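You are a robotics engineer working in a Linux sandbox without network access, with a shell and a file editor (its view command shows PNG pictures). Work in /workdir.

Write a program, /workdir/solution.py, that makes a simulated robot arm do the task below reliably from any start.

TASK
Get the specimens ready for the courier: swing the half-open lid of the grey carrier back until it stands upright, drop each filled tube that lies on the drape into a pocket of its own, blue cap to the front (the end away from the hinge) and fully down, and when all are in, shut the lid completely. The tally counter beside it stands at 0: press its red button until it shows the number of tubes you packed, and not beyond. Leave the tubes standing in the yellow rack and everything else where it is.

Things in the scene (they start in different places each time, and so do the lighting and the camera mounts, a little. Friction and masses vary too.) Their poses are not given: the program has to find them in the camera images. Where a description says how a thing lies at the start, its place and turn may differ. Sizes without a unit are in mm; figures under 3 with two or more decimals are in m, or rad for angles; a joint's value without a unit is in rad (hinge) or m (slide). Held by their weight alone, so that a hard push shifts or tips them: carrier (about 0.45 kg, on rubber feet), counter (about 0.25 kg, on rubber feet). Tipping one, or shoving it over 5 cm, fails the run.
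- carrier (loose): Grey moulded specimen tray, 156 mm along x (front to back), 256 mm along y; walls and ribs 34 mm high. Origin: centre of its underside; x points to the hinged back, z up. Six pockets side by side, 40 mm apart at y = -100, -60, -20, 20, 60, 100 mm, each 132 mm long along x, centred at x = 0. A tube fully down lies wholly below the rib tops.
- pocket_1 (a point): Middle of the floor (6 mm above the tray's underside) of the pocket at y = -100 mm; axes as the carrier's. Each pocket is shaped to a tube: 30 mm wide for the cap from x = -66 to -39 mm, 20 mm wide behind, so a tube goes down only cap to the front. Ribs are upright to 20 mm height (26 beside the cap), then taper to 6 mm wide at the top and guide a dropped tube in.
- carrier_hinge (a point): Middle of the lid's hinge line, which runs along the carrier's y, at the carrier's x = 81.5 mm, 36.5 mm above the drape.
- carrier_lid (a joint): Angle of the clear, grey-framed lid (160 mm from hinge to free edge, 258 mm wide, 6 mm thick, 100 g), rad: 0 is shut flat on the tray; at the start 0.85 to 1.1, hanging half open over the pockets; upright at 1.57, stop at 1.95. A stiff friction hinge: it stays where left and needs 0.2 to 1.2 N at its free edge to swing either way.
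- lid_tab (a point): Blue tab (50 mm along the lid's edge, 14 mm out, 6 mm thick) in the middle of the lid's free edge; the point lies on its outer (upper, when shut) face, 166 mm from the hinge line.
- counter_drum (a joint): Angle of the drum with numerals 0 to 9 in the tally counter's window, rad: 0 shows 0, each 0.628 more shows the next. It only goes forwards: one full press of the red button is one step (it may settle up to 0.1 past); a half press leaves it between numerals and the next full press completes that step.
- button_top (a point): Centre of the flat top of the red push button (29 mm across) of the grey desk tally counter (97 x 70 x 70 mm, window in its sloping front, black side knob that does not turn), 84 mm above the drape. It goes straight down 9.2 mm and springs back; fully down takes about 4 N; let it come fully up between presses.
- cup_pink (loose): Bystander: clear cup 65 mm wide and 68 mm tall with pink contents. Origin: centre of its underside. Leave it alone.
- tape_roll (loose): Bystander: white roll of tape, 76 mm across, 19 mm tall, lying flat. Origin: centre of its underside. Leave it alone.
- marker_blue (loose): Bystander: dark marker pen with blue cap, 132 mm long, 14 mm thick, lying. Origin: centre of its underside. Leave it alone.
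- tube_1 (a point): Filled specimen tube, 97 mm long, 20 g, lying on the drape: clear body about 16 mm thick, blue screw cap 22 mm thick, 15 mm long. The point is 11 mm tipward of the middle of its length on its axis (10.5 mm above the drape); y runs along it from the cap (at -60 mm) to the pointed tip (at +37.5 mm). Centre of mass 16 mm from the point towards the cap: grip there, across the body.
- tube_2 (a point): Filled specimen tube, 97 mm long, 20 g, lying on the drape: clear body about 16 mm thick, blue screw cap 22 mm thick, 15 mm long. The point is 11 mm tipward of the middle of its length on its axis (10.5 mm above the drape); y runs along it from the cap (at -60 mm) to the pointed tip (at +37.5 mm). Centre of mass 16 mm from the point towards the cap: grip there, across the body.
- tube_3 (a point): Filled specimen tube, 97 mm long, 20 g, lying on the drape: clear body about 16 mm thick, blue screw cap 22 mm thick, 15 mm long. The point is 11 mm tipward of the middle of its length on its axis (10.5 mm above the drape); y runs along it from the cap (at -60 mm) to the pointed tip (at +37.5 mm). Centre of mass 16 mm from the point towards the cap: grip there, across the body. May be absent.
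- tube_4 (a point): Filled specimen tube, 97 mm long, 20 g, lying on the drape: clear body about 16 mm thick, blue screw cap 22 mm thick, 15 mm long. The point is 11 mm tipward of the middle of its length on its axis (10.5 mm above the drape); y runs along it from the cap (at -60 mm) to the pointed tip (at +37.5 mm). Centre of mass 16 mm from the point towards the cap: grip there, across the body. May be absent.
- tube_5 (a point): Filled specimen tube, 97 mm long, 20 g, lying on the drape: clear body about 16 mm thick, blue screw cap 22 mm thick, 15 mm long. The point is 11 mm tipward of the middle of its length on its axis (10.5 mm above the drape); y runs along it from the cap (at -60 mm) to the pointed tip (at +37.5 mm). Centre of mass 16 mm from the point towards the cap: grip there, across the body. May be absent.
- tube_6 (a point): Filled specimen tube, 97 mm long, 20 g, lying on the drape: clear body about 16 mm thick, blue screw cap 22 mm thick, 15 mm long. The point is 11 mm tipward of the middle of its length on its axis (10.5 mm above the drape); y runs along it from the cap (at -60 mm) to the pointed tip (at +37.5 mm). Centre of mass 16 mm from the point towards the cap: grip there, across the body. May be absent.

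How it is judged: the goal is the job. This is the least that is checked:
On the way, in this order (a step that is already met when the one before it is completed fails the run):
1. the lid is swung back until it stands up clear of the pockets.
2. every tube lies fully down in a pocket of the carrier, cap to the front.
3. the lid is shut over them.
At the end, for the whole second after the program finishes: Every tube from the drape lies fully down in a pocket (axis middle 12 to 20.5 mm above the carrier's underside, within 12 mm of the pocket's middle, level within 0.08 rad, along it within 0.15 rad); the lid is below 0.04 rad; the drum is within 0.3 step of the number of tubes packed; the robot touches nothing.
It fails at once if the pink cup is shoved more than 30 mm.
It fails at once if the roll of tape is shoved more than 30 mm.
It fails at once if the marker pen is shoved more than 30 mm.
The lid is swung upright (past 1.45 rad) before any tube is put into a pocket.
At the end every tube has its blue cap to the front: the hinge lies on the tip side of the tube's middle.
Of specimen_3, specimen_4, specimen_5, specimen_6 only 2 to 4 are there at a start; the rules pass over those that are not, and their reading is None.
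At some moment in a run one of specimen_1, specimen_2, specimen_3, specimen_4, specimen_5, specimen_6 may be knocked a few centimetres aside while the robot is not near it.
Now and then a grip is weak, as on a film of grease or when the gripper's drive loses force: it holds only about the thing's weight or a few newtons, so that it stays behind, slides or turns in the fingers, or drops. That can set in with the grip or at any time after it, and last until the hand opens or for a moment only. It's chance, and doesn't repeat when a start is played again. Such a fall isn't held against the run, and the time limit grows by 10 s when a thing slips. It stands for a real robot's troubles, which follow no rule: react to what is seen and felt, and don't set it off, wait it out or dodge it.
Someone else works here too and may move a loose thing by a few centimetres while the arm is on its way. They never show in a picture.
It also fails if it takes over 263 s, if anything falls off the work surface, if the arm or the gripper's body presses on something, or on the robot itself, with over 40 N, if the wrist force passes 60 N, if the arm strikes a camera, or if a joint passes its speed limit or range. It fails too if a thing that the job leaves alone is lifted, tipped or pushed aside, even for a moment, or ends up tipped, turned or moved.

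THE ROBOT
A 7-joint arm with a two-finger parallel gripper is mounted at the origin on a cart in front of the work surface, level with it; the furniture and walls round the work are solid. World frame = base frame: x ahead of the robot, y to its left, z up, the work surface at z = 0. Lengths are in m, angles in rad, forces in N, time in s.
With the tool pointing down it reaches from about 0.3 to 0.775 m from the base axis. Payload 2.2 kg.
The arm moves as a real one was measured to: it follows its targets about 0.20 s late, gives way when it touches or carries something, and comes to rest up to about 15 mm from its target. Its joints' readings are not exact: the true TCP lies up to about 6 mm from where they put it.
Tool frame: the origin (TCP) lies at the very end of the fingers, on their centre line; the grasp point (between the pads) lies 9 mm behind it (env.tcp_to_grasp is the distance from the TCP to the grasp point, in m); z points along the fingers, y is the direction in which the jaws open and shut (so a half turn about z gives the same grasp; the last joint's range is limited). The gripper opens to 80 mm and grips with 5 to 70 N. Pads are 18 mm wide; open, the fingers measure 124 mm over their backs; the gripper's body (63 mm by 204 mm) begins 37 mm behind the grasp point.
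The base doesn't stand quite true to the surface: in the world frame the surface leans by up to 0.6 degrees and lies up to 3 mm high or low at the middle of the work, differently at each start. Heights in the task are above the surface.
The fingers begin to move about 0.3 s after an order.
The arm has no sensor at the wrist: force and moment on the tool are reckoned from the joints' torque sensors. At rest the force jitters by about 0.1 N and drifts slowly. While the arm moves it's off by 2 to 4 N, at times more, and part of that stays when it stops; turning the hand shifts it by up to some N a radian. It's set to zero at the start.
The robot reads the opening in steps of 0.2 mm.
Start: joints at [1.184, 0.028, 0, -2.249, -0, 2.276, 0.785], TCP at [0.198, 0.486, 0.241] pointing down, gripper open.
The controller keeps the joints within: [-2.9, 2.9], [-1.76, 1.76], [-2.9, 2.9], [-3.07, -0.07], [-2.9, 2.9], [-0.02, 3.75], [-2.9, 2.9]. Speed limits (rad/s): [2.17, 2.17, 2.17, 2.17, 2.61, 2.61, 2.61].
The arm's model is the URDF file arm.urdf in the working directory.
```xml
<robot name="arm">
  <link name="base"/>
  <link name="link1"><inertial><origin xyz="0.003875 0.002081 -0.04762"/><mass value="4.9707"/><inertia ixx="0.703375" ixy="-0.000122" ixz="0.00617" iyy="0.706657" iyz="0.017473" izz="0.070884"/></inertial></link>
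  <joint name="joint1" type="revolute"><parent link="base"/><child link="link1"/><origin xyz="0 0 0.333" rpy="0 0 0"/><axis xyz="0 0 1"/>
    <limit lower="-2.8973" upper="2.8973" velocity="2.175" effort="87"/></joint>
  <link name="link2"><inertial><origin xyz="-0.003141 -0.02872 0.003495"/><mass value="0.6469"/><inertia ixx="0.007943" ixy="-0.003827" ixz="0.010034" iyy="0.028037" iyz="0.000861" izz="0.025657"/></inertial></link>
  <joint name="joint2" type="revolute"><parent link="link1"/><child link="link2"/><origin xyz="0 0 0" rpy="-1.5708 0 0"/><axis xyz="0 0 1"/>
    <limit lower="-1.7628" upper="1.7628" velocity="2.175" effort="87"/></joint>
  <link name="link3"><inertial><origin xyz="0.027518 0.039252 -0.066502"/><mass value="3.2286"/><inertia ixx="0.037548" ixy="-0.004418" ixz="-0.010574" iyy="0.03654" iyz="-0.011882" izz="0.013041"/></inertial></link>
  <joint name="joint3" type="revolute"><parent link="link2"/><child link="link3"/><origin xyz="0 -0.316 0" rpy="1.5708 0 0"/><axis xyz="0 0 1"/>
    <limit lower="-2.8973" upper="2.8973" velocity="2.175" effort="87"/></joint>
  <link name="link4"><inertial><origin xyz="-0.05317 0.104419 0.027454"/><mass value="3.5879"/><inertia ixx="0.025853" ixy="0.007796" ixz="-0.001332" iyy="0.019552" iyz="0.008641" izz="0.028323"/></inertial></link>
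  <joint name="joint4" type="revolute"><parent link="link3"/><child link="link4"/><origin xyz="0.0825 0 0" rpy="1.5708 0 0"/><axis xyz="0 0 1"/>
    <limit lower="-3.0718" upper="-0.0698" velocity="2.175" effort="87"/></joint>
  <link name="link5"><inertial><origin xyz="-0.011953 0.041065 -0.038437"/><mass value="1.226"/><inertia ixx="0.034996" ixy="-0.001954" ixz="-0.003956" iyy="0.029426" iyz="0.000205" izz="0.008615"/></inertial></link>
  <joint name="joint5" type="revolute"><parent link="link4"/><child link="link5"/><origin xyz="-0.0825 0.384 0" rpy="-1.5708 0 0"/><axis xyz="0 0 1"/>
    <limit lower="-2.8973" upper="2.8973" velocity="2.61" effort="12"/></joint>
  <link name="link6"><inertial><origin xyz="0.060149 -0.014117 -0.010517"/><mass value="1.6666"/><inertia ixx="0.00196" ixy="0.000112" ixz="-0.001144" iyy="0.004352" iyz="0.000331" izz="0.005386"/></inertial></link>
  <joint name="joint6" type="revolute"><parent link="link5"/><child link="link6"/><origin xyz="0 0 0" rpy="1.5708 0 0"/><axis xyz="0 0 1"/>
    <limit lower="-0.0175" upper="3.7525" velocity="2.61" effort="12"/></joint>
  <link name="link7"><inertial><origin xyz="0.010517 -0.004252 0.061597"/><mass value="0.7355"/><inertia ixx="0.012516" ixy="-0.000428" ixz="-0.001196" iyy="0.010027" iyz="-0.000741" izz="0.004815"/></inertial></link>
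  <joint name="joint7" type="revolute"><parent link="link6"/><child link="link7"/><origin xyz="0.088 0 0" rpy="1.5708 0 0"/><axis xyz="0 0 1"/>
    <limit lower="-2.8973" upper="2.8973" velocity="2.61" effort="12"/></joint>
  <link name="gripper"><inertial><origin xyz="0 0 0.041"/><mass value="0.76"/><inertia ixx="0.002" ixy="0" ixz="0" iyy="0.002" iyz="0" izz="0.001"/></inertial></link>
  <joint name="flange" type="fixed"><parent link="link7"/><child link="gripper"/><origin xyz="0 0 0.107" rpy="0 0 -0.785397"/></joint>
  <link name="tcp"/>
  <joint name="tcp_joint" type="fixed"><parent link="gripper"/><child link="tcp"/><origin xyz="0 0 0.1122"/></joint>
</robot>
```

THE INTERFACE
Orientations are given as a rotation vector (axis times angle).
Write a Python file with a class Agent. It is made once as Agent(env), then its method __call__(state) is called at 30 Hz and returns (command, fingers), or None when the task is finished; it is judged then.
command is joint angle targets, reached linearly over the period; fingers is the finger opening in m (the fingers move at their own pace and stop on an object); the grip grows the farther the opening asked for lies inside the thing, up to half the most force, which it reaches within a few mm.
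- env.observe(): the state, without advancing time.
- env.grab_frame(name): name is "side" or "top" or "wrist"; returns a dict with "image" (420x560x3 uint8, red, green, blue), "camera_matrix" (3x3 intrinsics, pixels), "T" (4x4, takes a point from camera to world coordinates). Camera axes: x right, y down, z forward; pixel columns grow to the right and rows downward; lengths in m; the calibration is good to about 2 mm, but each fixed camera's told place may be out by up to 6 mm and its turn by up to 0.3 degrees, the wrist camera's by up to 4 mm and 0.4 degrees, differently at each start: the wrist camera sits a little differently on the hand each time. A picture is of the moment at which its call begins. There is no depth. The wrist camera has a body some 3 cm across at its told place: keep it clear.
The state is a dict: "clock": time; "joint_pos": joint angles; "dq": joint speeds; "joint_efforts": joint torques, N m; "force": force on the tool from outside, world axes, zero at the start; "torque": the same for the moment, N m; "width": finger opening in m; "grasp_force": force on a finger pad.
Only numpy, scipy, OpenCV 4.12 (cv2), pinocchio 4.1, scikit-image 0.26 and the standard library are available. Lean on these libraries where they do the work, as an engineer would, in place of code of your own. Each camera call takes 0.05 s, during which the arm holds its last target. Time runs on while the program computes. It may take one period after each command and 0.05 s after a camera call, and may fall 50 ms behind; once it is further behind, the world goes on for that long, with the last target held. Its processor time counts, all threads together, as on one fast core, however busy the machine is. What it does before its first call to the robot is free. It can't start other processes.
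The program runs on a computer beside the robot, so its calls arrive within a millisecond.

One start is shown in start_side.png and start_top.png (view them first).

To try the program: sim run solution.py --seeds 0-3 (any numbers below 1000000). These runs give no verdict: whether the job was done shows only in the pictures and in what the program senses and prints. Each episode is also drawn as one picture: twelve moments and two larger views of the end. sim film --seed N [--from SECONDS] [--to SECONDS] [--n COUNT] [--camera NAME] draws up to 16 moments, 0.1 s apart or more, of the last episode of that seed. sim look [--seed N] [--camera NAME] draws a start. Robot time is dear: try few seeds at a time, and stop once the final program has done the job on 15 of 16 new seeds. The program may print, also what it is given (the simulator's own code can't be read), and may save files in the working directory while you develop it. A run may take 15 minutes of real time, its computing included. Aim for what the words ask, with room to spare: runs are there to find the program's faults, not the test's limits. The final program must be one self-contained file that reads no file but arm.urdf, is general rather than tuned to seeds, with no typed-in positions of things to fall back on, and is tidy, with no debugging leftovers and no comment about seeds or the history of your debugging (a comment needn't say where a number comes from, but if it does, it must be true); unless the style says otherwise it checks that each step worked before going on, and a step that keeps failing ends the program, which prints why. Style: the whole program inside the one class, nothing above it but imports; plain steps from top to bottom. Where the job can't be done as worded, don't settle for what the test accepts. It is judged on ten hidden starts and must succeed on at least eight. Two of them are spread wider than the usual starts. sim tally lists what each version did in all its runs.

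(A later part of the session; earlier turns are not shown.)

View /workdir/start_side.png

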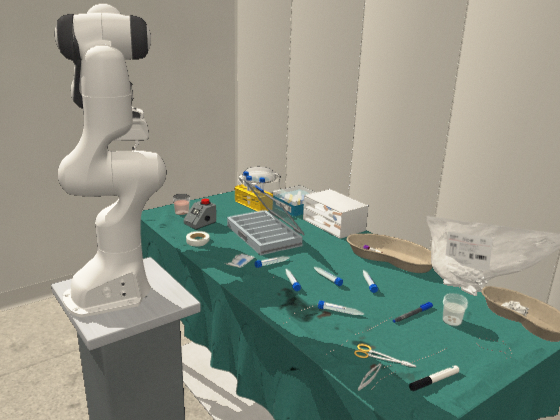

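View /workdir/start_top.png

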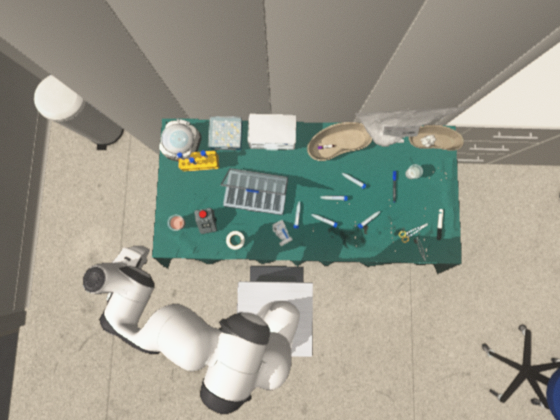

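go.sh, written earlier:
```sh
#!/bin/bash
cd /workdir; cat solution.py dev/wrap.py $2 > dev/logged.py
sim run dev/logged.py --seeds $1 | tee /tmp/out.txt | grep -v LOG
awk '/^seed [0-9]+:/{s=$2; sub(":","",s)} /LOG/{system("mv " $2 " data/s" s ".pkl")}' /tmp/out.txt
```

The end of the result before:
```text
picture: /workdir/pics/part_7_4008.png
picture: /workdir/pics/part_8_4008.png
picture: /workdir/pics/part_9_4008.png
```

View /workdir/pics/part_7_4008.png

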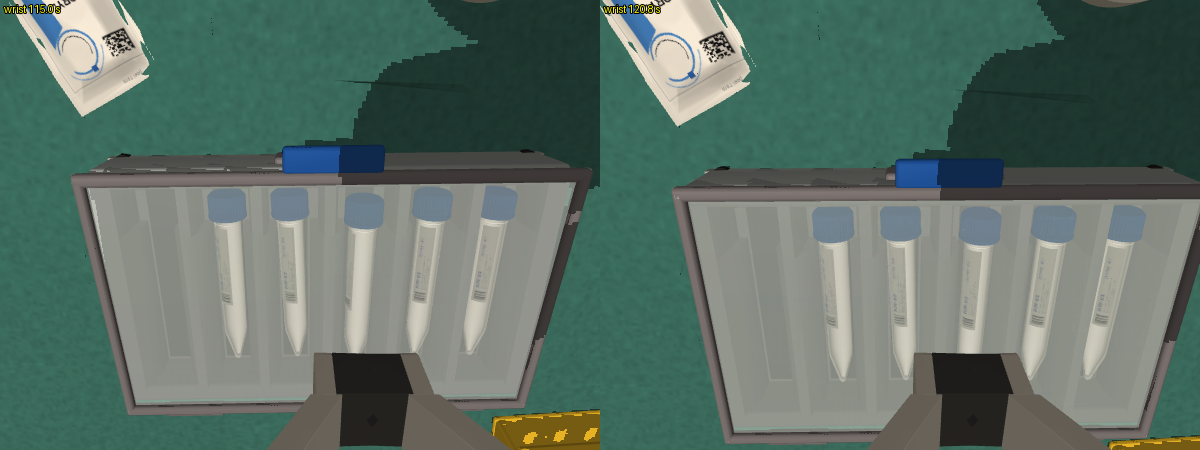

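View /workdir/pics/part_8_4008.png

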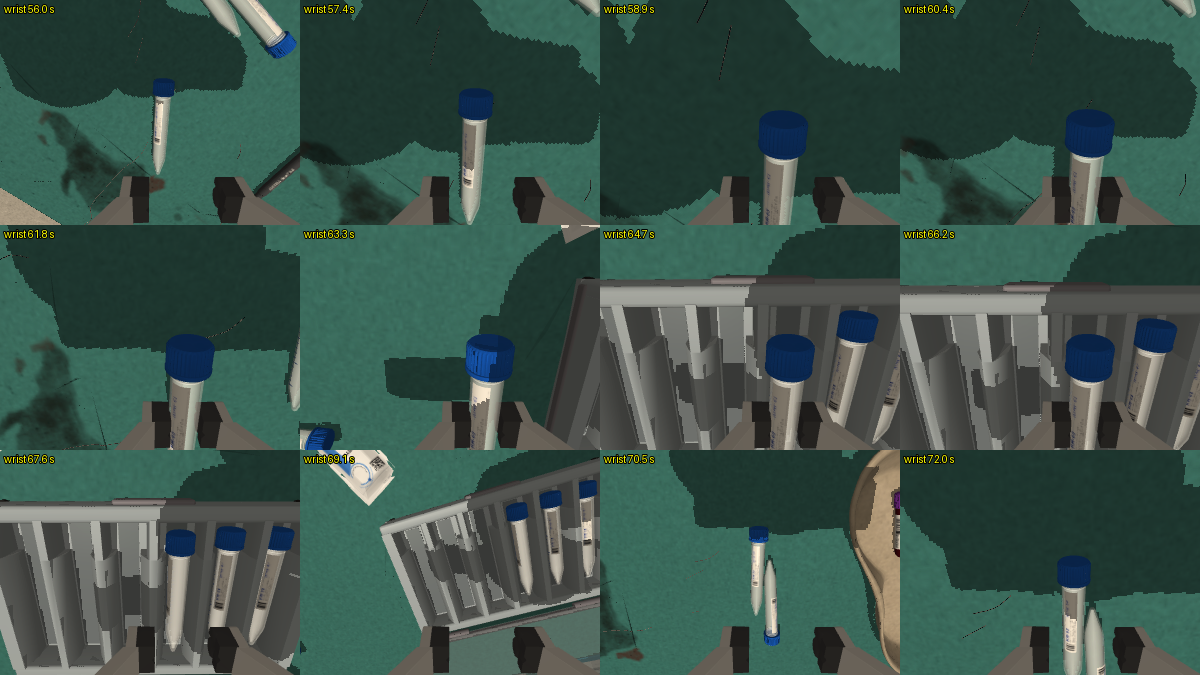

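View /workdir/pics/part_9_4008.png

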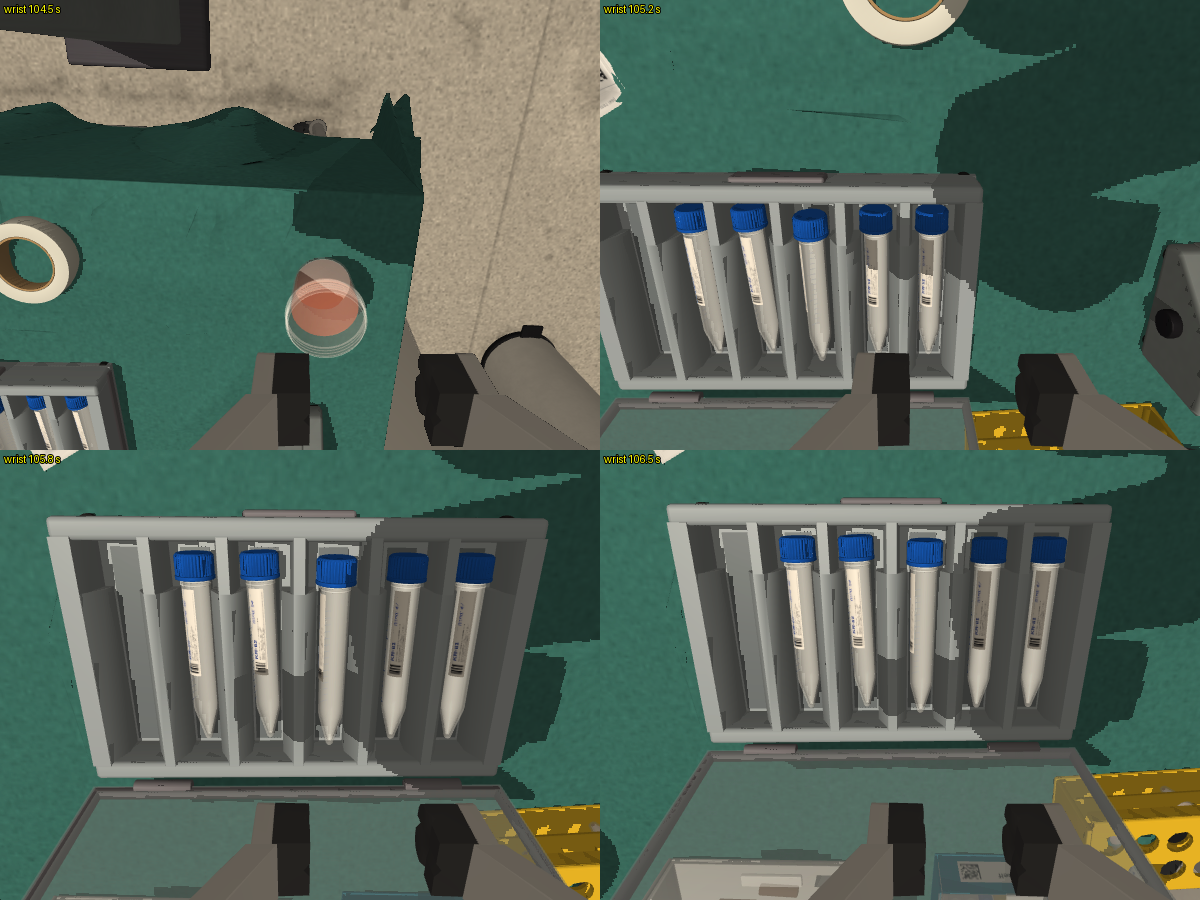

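```bash
cd /workdir && cp solution.py /tmp/v_e25.py && python3 - <<'E'
exec(open('dev/ed.py').read())
rep("SEAT_X, SEAT_Z = -0.051, 0.017","SEAT_X, SEAT_Z = -0.0525, 0.017")
rep("side = np.sign(x - self.SEAT_X + 0.004)","side = np.sign(x - self.SEAT_X + 0.003)")
rep("""            if self.shut_in(tube, self.lid):
                yield from self.pick(tube)
                yield from self.set_down()
""","""            yield from self.free_from_lid(tube)

    def free_from_lid(self, tube):
        \"\"\"Lays a tube in the open if the upright lid leaves the hand no room at it. Returns whether it did.\"\"\"
        angles = (self.UPRIGHT, min(self.lid, 1.1), 0.7)
        squeezes = np.array([self.plan_grip(tube, self.clutter[:0], angle)[3] for angle in angles])
        angle = angles[np.argmin(np.maximum(squeezes, 0.002) + [0, 0.002, 0.004])]
        if angle == self.UPRIGHT:
            return False
        if angle < self.lid - 0.05:
            yield from self.lower_lid(angle)
            yield from self.rise(0.24)
        yield from self.pick(tube)
        yield from self.set_down()
        return True
""")
rep("""            if self.shut_in(tube, self.HALF_OPEN):
                yield from self.lower_lid(self.HALF_OPEN)
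                yield from self.rise(0.24)
                yield from self.pick(tube)
                yield from self.set_down()
                return True
""","""            if (yield from self.free_from_lid(tube)):
                return True
""")
method('shut_in','')
rep("""        count = int(self.filled.sum())
""","""        count = int(self.filled.sum())
        yield from self.persist(self.seat_caps)
""")
rep("""        x, y = self.to_local(self.carrier, tube[:3])[0], self.POCKETS_Y[pocket]
        side =""","""        yield from self.slide_home(self.to_local(self.carrier, tube[:3])[0], self.POCKETS_Y[pocket])

    def seat_caps(self):
        \"\"\"Measures every cap's height from close by and slides home those that lie higher than the rest.\"\"\"
        caps = []
        for y in self.POCKETS_Y[self.filled]:
            caps.append((yield from self.measure_packed_cap(y)))
        limit = min(*(cap[2] for cap in caps), self.SEAT_Z + 0.004) + 0.004
        for y, cap in zip(self.POCKETS_Y[self.filled], caps):
            if cap[2] > limit:
                self.report(f"a cap lies {1000 * (cap[2] - self.SEAT_Z):.0f} mm high")
                yield from self.slide_home(cap[0], y)
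                if (yield from self.measure_packed_cap(y))[2] > limit:
                    raise RuntimeError("a tube does not go fully down")

    def slide_home(self, x, y):
        \"\"\"Pushes the cap at x along the pocket at y until it drops into the wide part.\"\"\"
        side =""")
rep("""    def sort_carried_tubes(self, view):""","""    def measure_packed_cap(self, y):
        \"\"\"Middle of the cap in the pocket at y, in the carrier's frame, seen from straight above the pocket.\"\"\"
        yield from self.move(self.over_carrier(0.0, y + 0.019, 0.06), settle=0.15)
        view = self.look("wrist")
        cap = self.fit_cap(view, self.to_world(self.carrier, [self.SEAT_X, y, self.SEAT_Z]), 45)
        if cap is None:
            raise RuntimeError("a packed tube's cap is not to be seen")
        return self.to_local(self.carrier, self.to_world(view["hand"], cap))

    def sort_carried_tubes(self, view):""")
rep("""    def fit_nearest_cap(self, view):
        \"\"\"Middle, in the hand's frame, of the cap that looks biggest, from the place and size of its outline.\"\"\"
        hand, blue = view["hand"], np.uint8(view["blue"] > 0.2)
        _, radius, _, pixel = cv2.minMaxLoc(cv2.distanceTransform(blue, cv2.DIST_L2, 5))
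""","""    def fit_cap(self, view, expected, within):
        \"\"\"Middle, in the hand's frame, of the biggest cap within so many pixels of a point, from its outline.\"\"\"
        hand, blue = view["hand"], np.uint8(view["blue"] > 0.2)
        near = cv2.circle(np.zeros_like(blue), self.project(view, expected).astype(int).tolist(), within, 1, -1)
        _, radius, _, pixel = cv2.minMaxLoc(cv2.distanceTransform(blue, cv2.DIST_L2, 5), near)
""")
rep("np.array(pixel), hand[2] + 0.008))","np.array(pixel), expected[2]))")
rep("cap = self.fit_nearest_cap(view)","""cap = self.fit_cap(view, self.to_world(view["hand"], [self.CAP_TO_GRIP, 0, 0.008]), 300)""")
save()
E
grep -n "fit_nearest\|shut_in\|HALF_OPEN" solution.py; awk 'length>120' solution.py
echo "_g('measure_packed_cap',lambda s,r:(r,))" >> dev/wrap.py
cat > dev/injD.py <<'E'
_d=Agent.drop_in_pocket
def _dd(s):
    s.SEAT_X=Base.SEAT_X+[0,.006,.0075,.009,.005,0][int(s.filled.sum())]
    try: yield from _d(s)
    finally: s.SEAT_X=Base.SEAT_X
Agent.drop_in_pocket=_dd
_s=Agent.sort_carried_tubes
def _ss(s,v):
    f,st=_s(s,v); keep=[]
    for t in st:
        p=s.pocket_under(t,.014)
        if p is None: keep.append(t)
        else: f[p]=True
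    return f,keep
Agent.sort_carried_tubes=_ss
E
dev/go.sh 4011; dev/go.sh 4008 dev/injD.py; python3 dev/show.py 4011 0 999 | grep "packed_cap\|inspect_lid"; python3 dev/show.py 4008 104 150 | grep "packed_cap\|touch"
```

View /tmp/m.png

```text
28:    HALF_OPEN, UPRIGHT = 1.0, 1.62
124:        self.lid = self.measure_lid(top) or self.HALF_OPEN
seed 4011: ran (177.72 s, 0.92 s of it while the program computed)
  peaks (forces smoothed over 0.04 s; joint_speed as a share of its limit): {'wrist_N': 12.33, 'joint_speed': 0.7}; upsets: ['specimen_1 was moved 21 mm at 22.4 s']
  printed:
    131 s, a cap lies 6 mm high.
    137 s, seat caps: a tube does not go fully down.
    142 s, a cap lies 3 mm high.
    Done: 5 tubes packed, lid shut, button pressed 5 times.
seed 4011 drawn, picture: /workdir/pics/film_55_4011.png
1 run
seed 4008: ran (158.65 s, 0.97 s of it while the program computed)
  peaks (forces smoothed over 0.04 s; joint_speed as a share of its limit): {'wrist_N': 11.85, 'joint_speed': 0.71}; upsets: ['specimen_3 knocked at 15.2 s']
  printed:
    111 s, a cap lies -0 mm high.
    117 s, seat caps: a tube does not go fully down.
    122 s, a cap lies 0 mm high.
    Done: 5 tubes packed, lid shut, button pressed 5 times.
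seed 4008 drawn, picture: /workdir/pics/film_56_4008.png
1 run
3.9 inspect_lid [0.513  0.0469 0.001  0.0519] 1.04
4.7 inspect_lid [0.513  0.0467 0.001  0.0534] 1.04
4.7 inspect_lid [0.5131 0.0467 0.0006 0.0525] 1.04
30.9 inspect_lid [0.5131 0.0468 0.0007 0.0524] 0.75
36.9 inspect_lid [0.5131 0.0462 0.0001 0.0515] 1.65
128.1 measure_packed_cap [-0.0546 -0.0565  0.0105]
128.9 measure_packed_cap [-0.0529 -0.0168  0.0105]
129.8 measure_packed_cap [-0.0564  0.0215  0.0079]
130.6 measure_packed_cap [-0.0554  0.0626  0.0234]
131.4 measure_packed_cap [-0.0529  0.1048  0.0106]
136.7 measure_packed_cap [-0.0554  0.0625  0.0204]
138.6 measure_packed_cap [-0.0546 -0.0566  0.0107]
139.4 measure_packed_cap [-0.053  -0.0168  0.0106]
140.2 measure_packed_cap [-0.0566  0.0215  0.0086]
141.1 measure_packed_cap [-0.0551  0.0625  0.0196]
141.9 measure_packed_cap [-0.0529  0.1048  0.0105]
147.2 measure_packed_cap [-0.0551  0.0647  0.0104]
148.8 inspect_lid [0.5133 0.0462 0.     0.0515] 1.65
107.6 measure_packed_cap [-0.0498 -0.0594  0.0118]
108.4 measure_packed_cap [-0.0474 -0.0163  0.01  ]
109.2 measure_packed_cap [-0.0483  0.0244  0.0098]
110.0 measure_packed_cap [-0.0472  0.0626  0.0168]
110.9 measure_packed_cap [-0.0547  0.102   0.0093]
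116.7 measure_packed_cap [-0.0515  0.0625  0.0172]
118.5 measure_packed_cap [-0.0498 -0.0594  0.0115]
119.3 measure_packed_cap [-0.0476 -0.0163  0.0105]
120.2 measure_packed_cap [-0.0484  0.0244  0.01  ]
121.0 measure_packed_cap [-0.0512  0.0623  0.0172]
121.8 measure_packed_cap [-0.0548  0.1021  0.0094]
127.4 measure_packed_cap [-0.0512  0.0646  0.0096]
135.4 touch_down 0.0392 -0.0017 7.8
140.8 touch_down 0.0818 -0.0017 0.5
144.2 touch_down 0.0814 -0.0017 0.5
147.6 touch_down 0.0817 -0.0017 0.5
```

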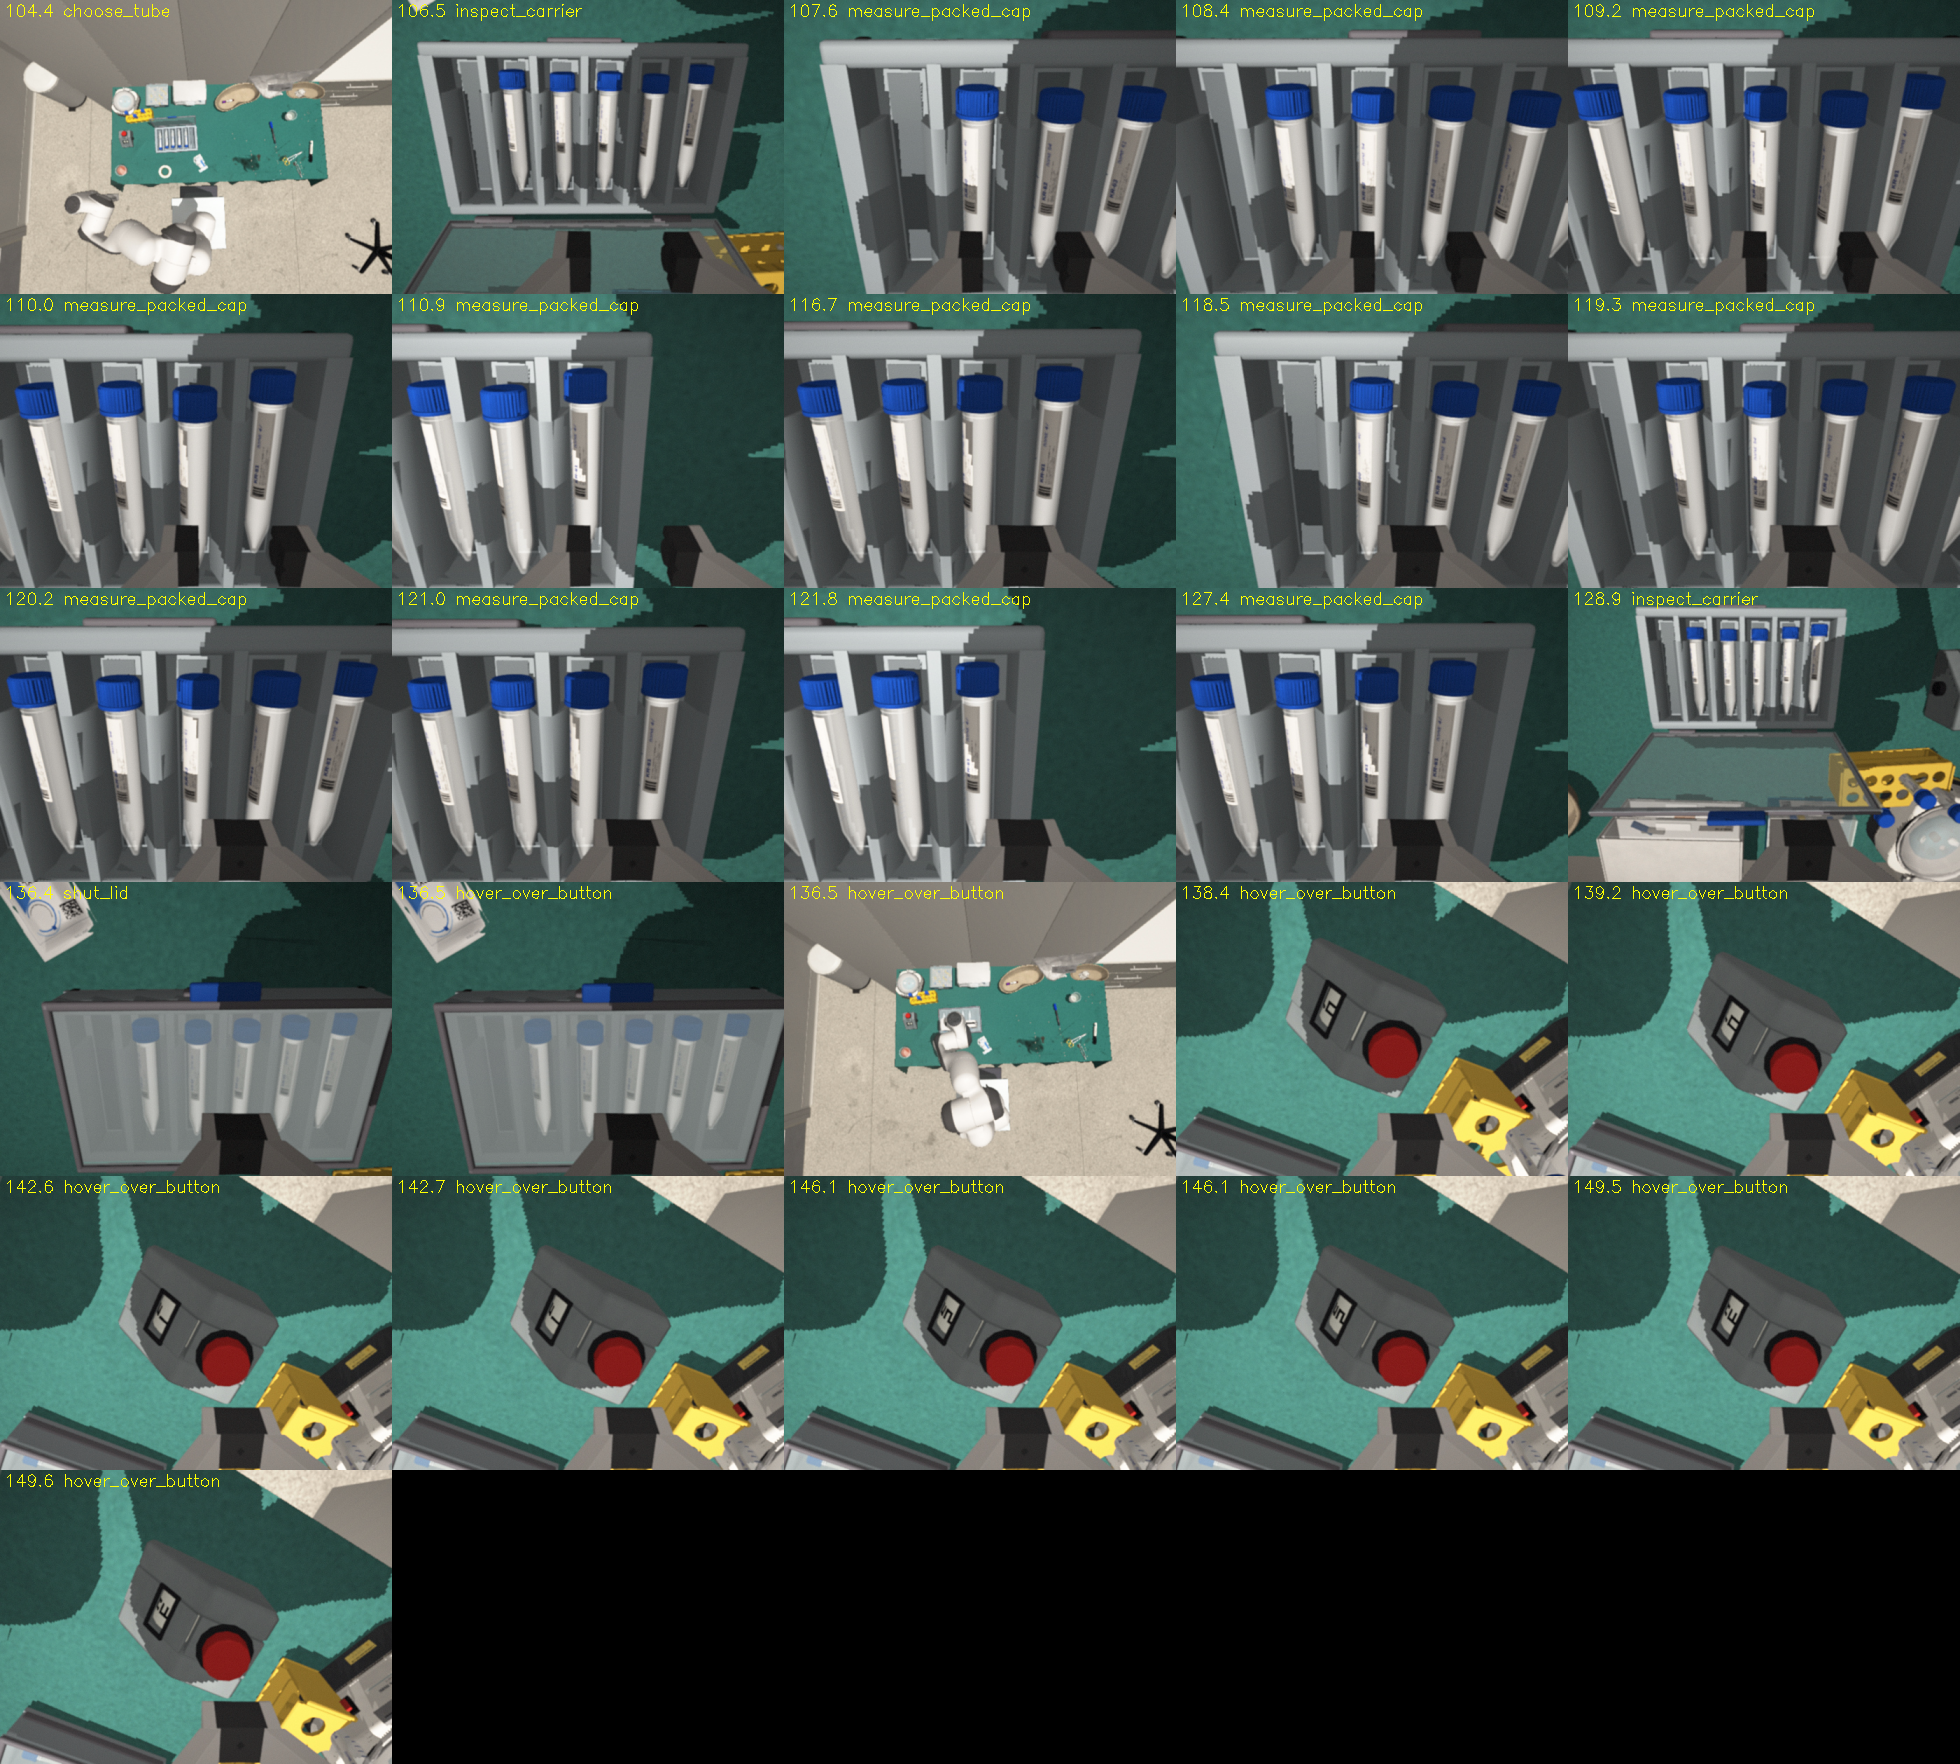

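```bash
cd /workdir && cat > /tmp/t10.py <<'E'
import sys; sys.path.insert(0,'dev')
from off import *
rows=[]
for s in map(int,sys.argv[1:]):
    F,L,N=load(s); row=[]
    for i,f in enumerate(F[:-1]):
        if f['by']=='drop_in_pocket' and F[i+1]['by']=='inspect_carrier':
            v=replay(f); cap=a.measure_held_cap(v) if a.holding() else np.zeros(3)
            c=a.to_local(a.carrier,a.to_world(v['hand'],cap)); y=a.POCKETS_Y[np.abs(a.POCKETS_Y-c[1]).argmin()]
            S=4; xs,ys=np.arange(-.085,-.02,.001/S),np.arange(y-.035,y+.035-1e-6,.001/S)
            o=cv2.remap(f['image'],a.project(v,a.to_world(a.carrier,np.stack(np.broadcast_arrays(xs[:,None],ys,.034),-1))).astype(np.float32),None,2)
            o=np.uint8(np.clip(o*(230/np.percentile(o[:,:80],97)),0,255))
            for d in (-23,-17,17,23): cv2.line(o,((35+d)*S,0),((35+d)*S,70),(255,0,0))
            near=a.carrier.copy(); v2=replay(F[i+1]); far=a.fit_carrier(v2,a.carrier,[0,1,2,3])
            cv2.putText(o,f"{s} y{y*1e3:.0f} e{(c[1]-y)*1e3:.1f} far{a.to_local(near,far[:3])[1]*1e3:.1f} c{cap[1]*1e3:.1f}",(2,12),0,.45,(255,255,0)); row.append(o)
    row+=[row[0]*0]*6; rows.append(np.hstack(row[:6]))
cv2.imwrite('/tmp/m2.png',np.vstack(rows)[...,::-1])
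E
python3 /tmp/t10.py 4011 4008 42 41 45 96 72 91; python3 dev/show.py 4011 127 148 >/dev/null
```

View /tmp/m2.png

View /tmp/m.png

View /tmp/m3.png

```text
Traceback (most recent call last):
  File "/tmp/t10.py", line 8, in <module>
    v=replay(f); cap=a.measure_held_cap(v) if a.holding() else np.zeros(3)
                     ~~~~~~~~~~~~~~~~~~^^^
  File "/workdir/solution.py", line 705, in measure_held_cap
    raise RuntimeError("the tube is not held fit for a pocket")
RuntimeError: the tube is not held fit for a pocket
```

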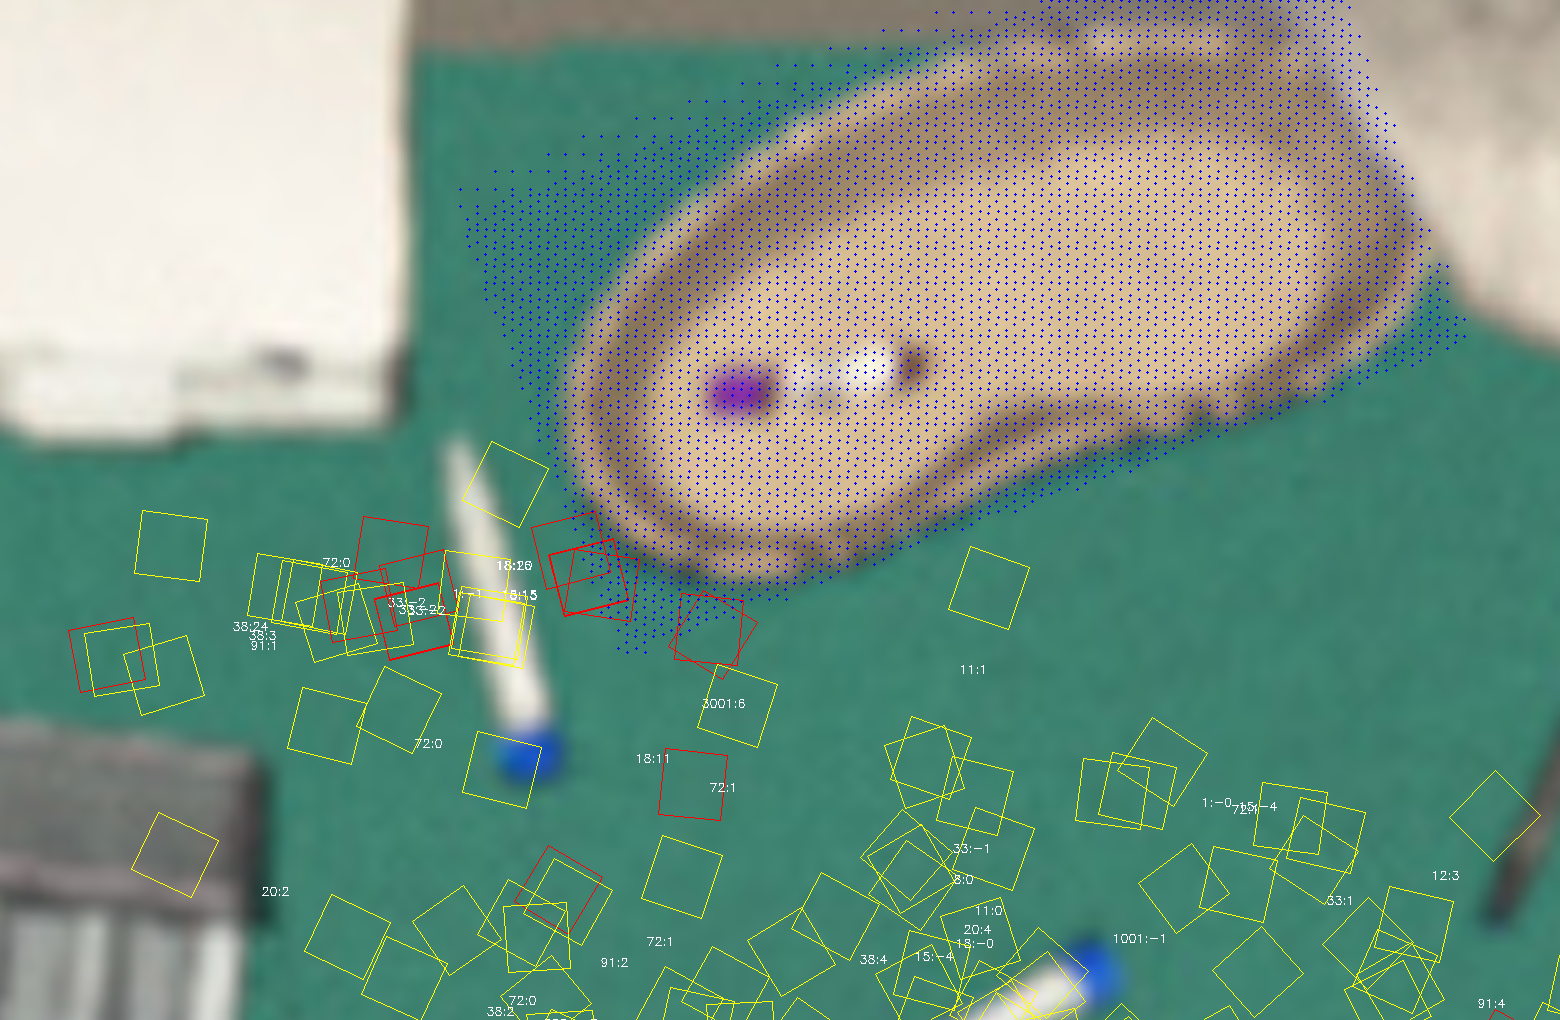

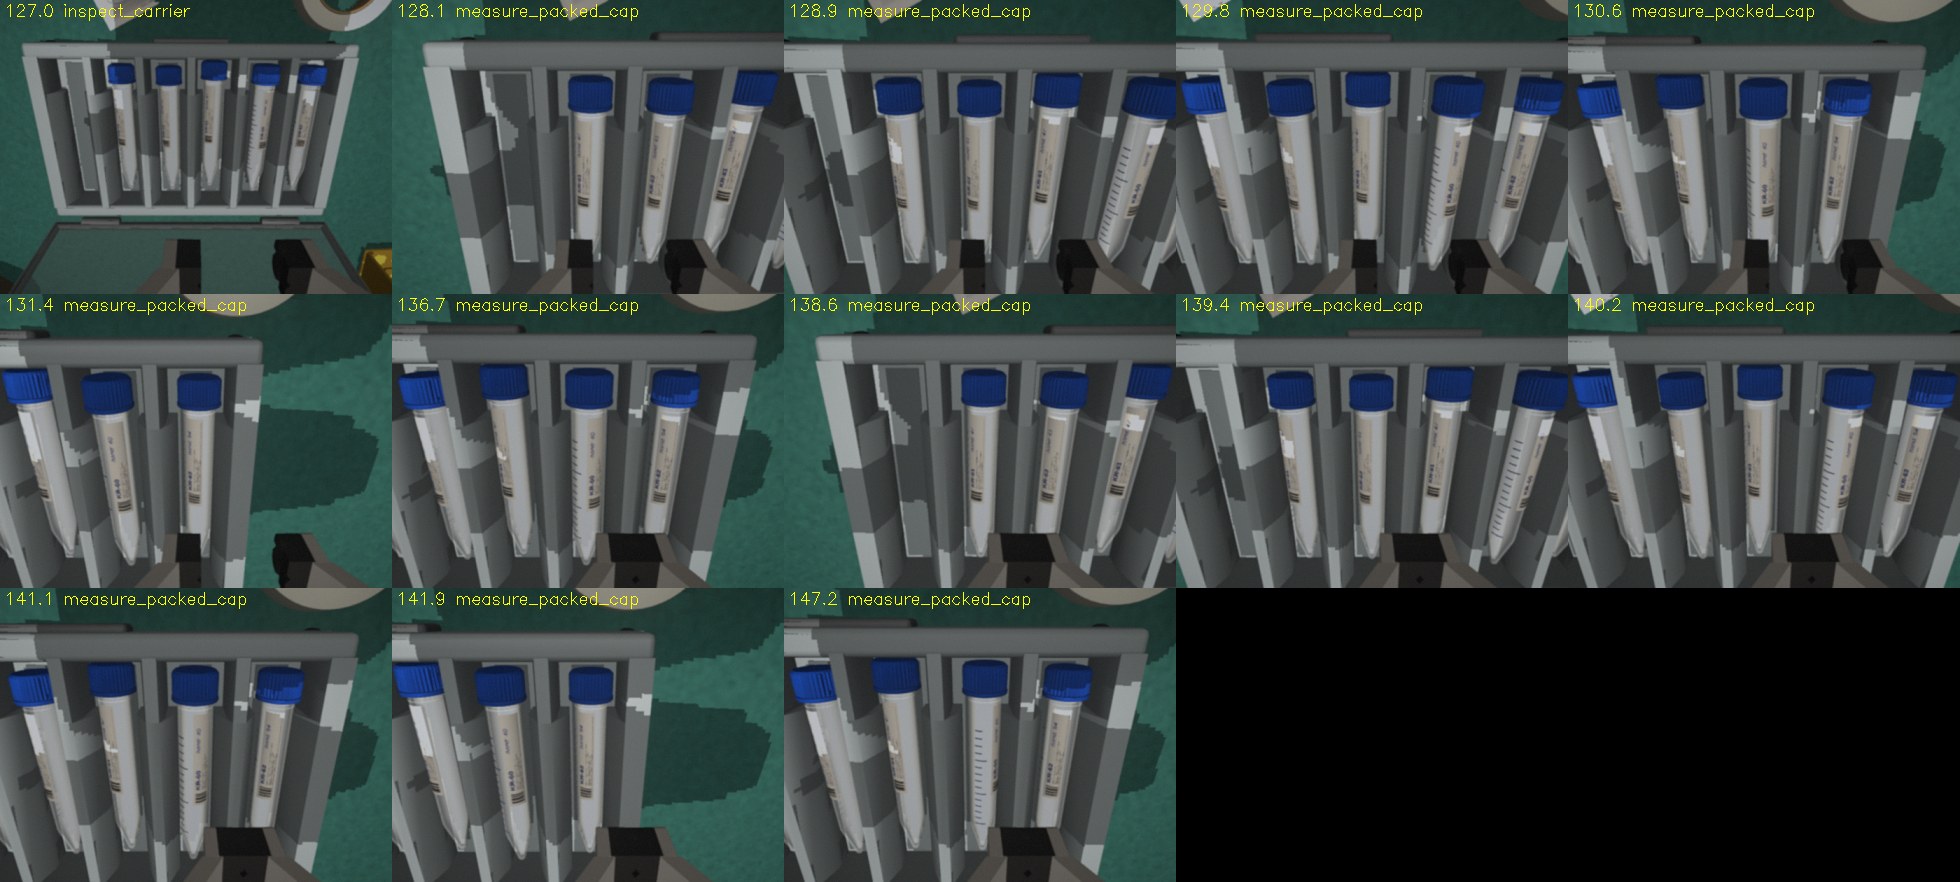

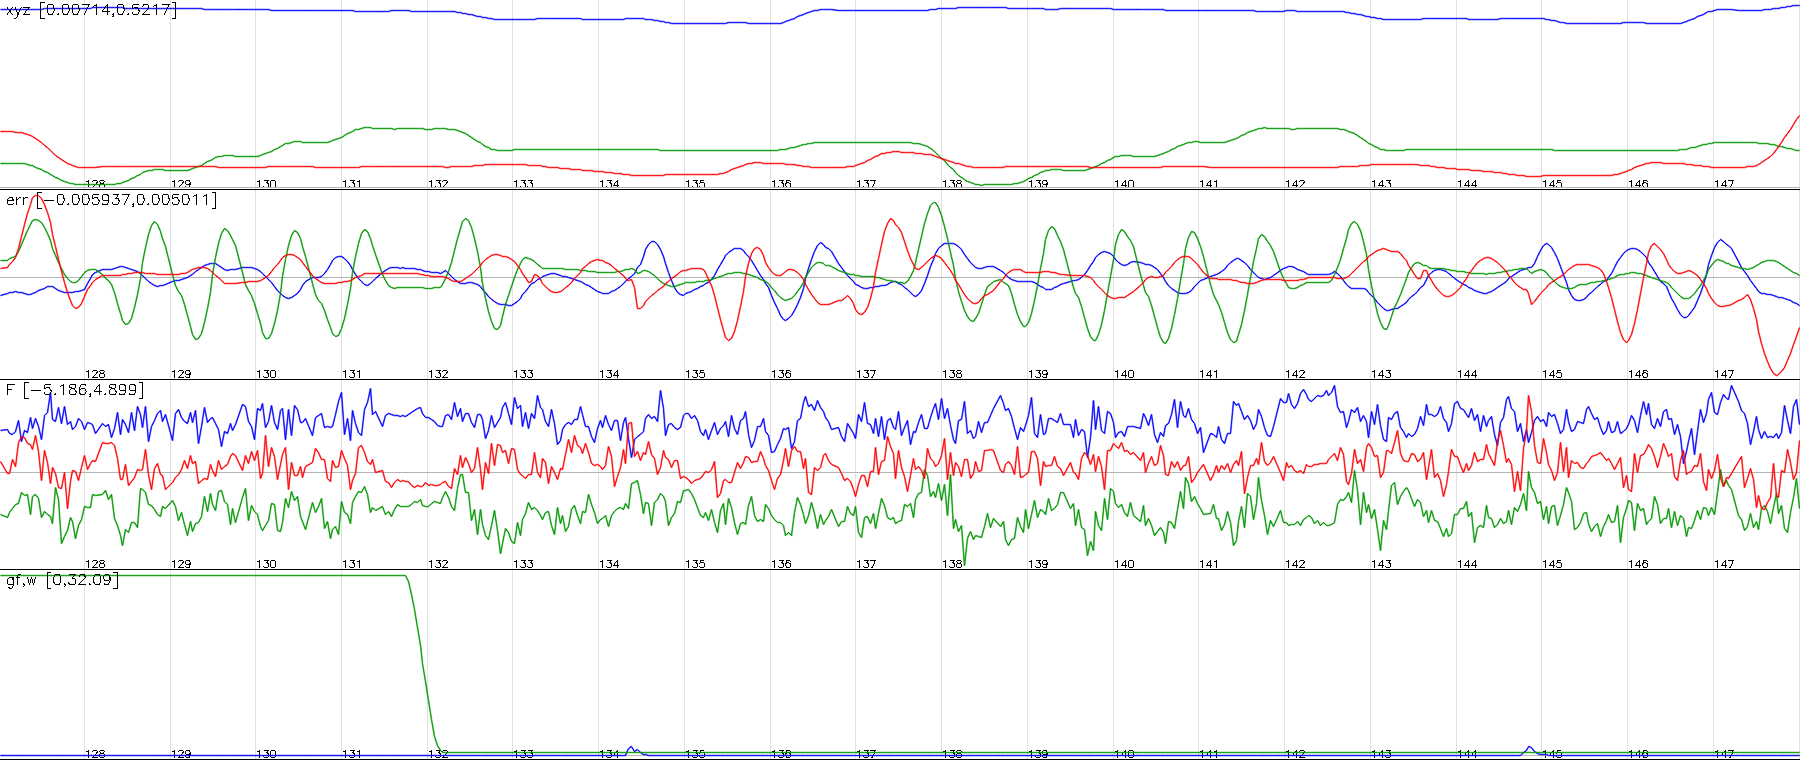

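```bash
cd /workdir && sed -i "s/ and F\[i+1\]\['by'\]=='inspect_carrier':/ and F[i+1]['by']=='inspect_carrier' and F[i-1]['by']=='drop_in_pocket':/" /tmp/t10.py && python3 /tmp/t10.py 4011 4008 42 41 45 96 72 91
```

View /tmp/m2.png

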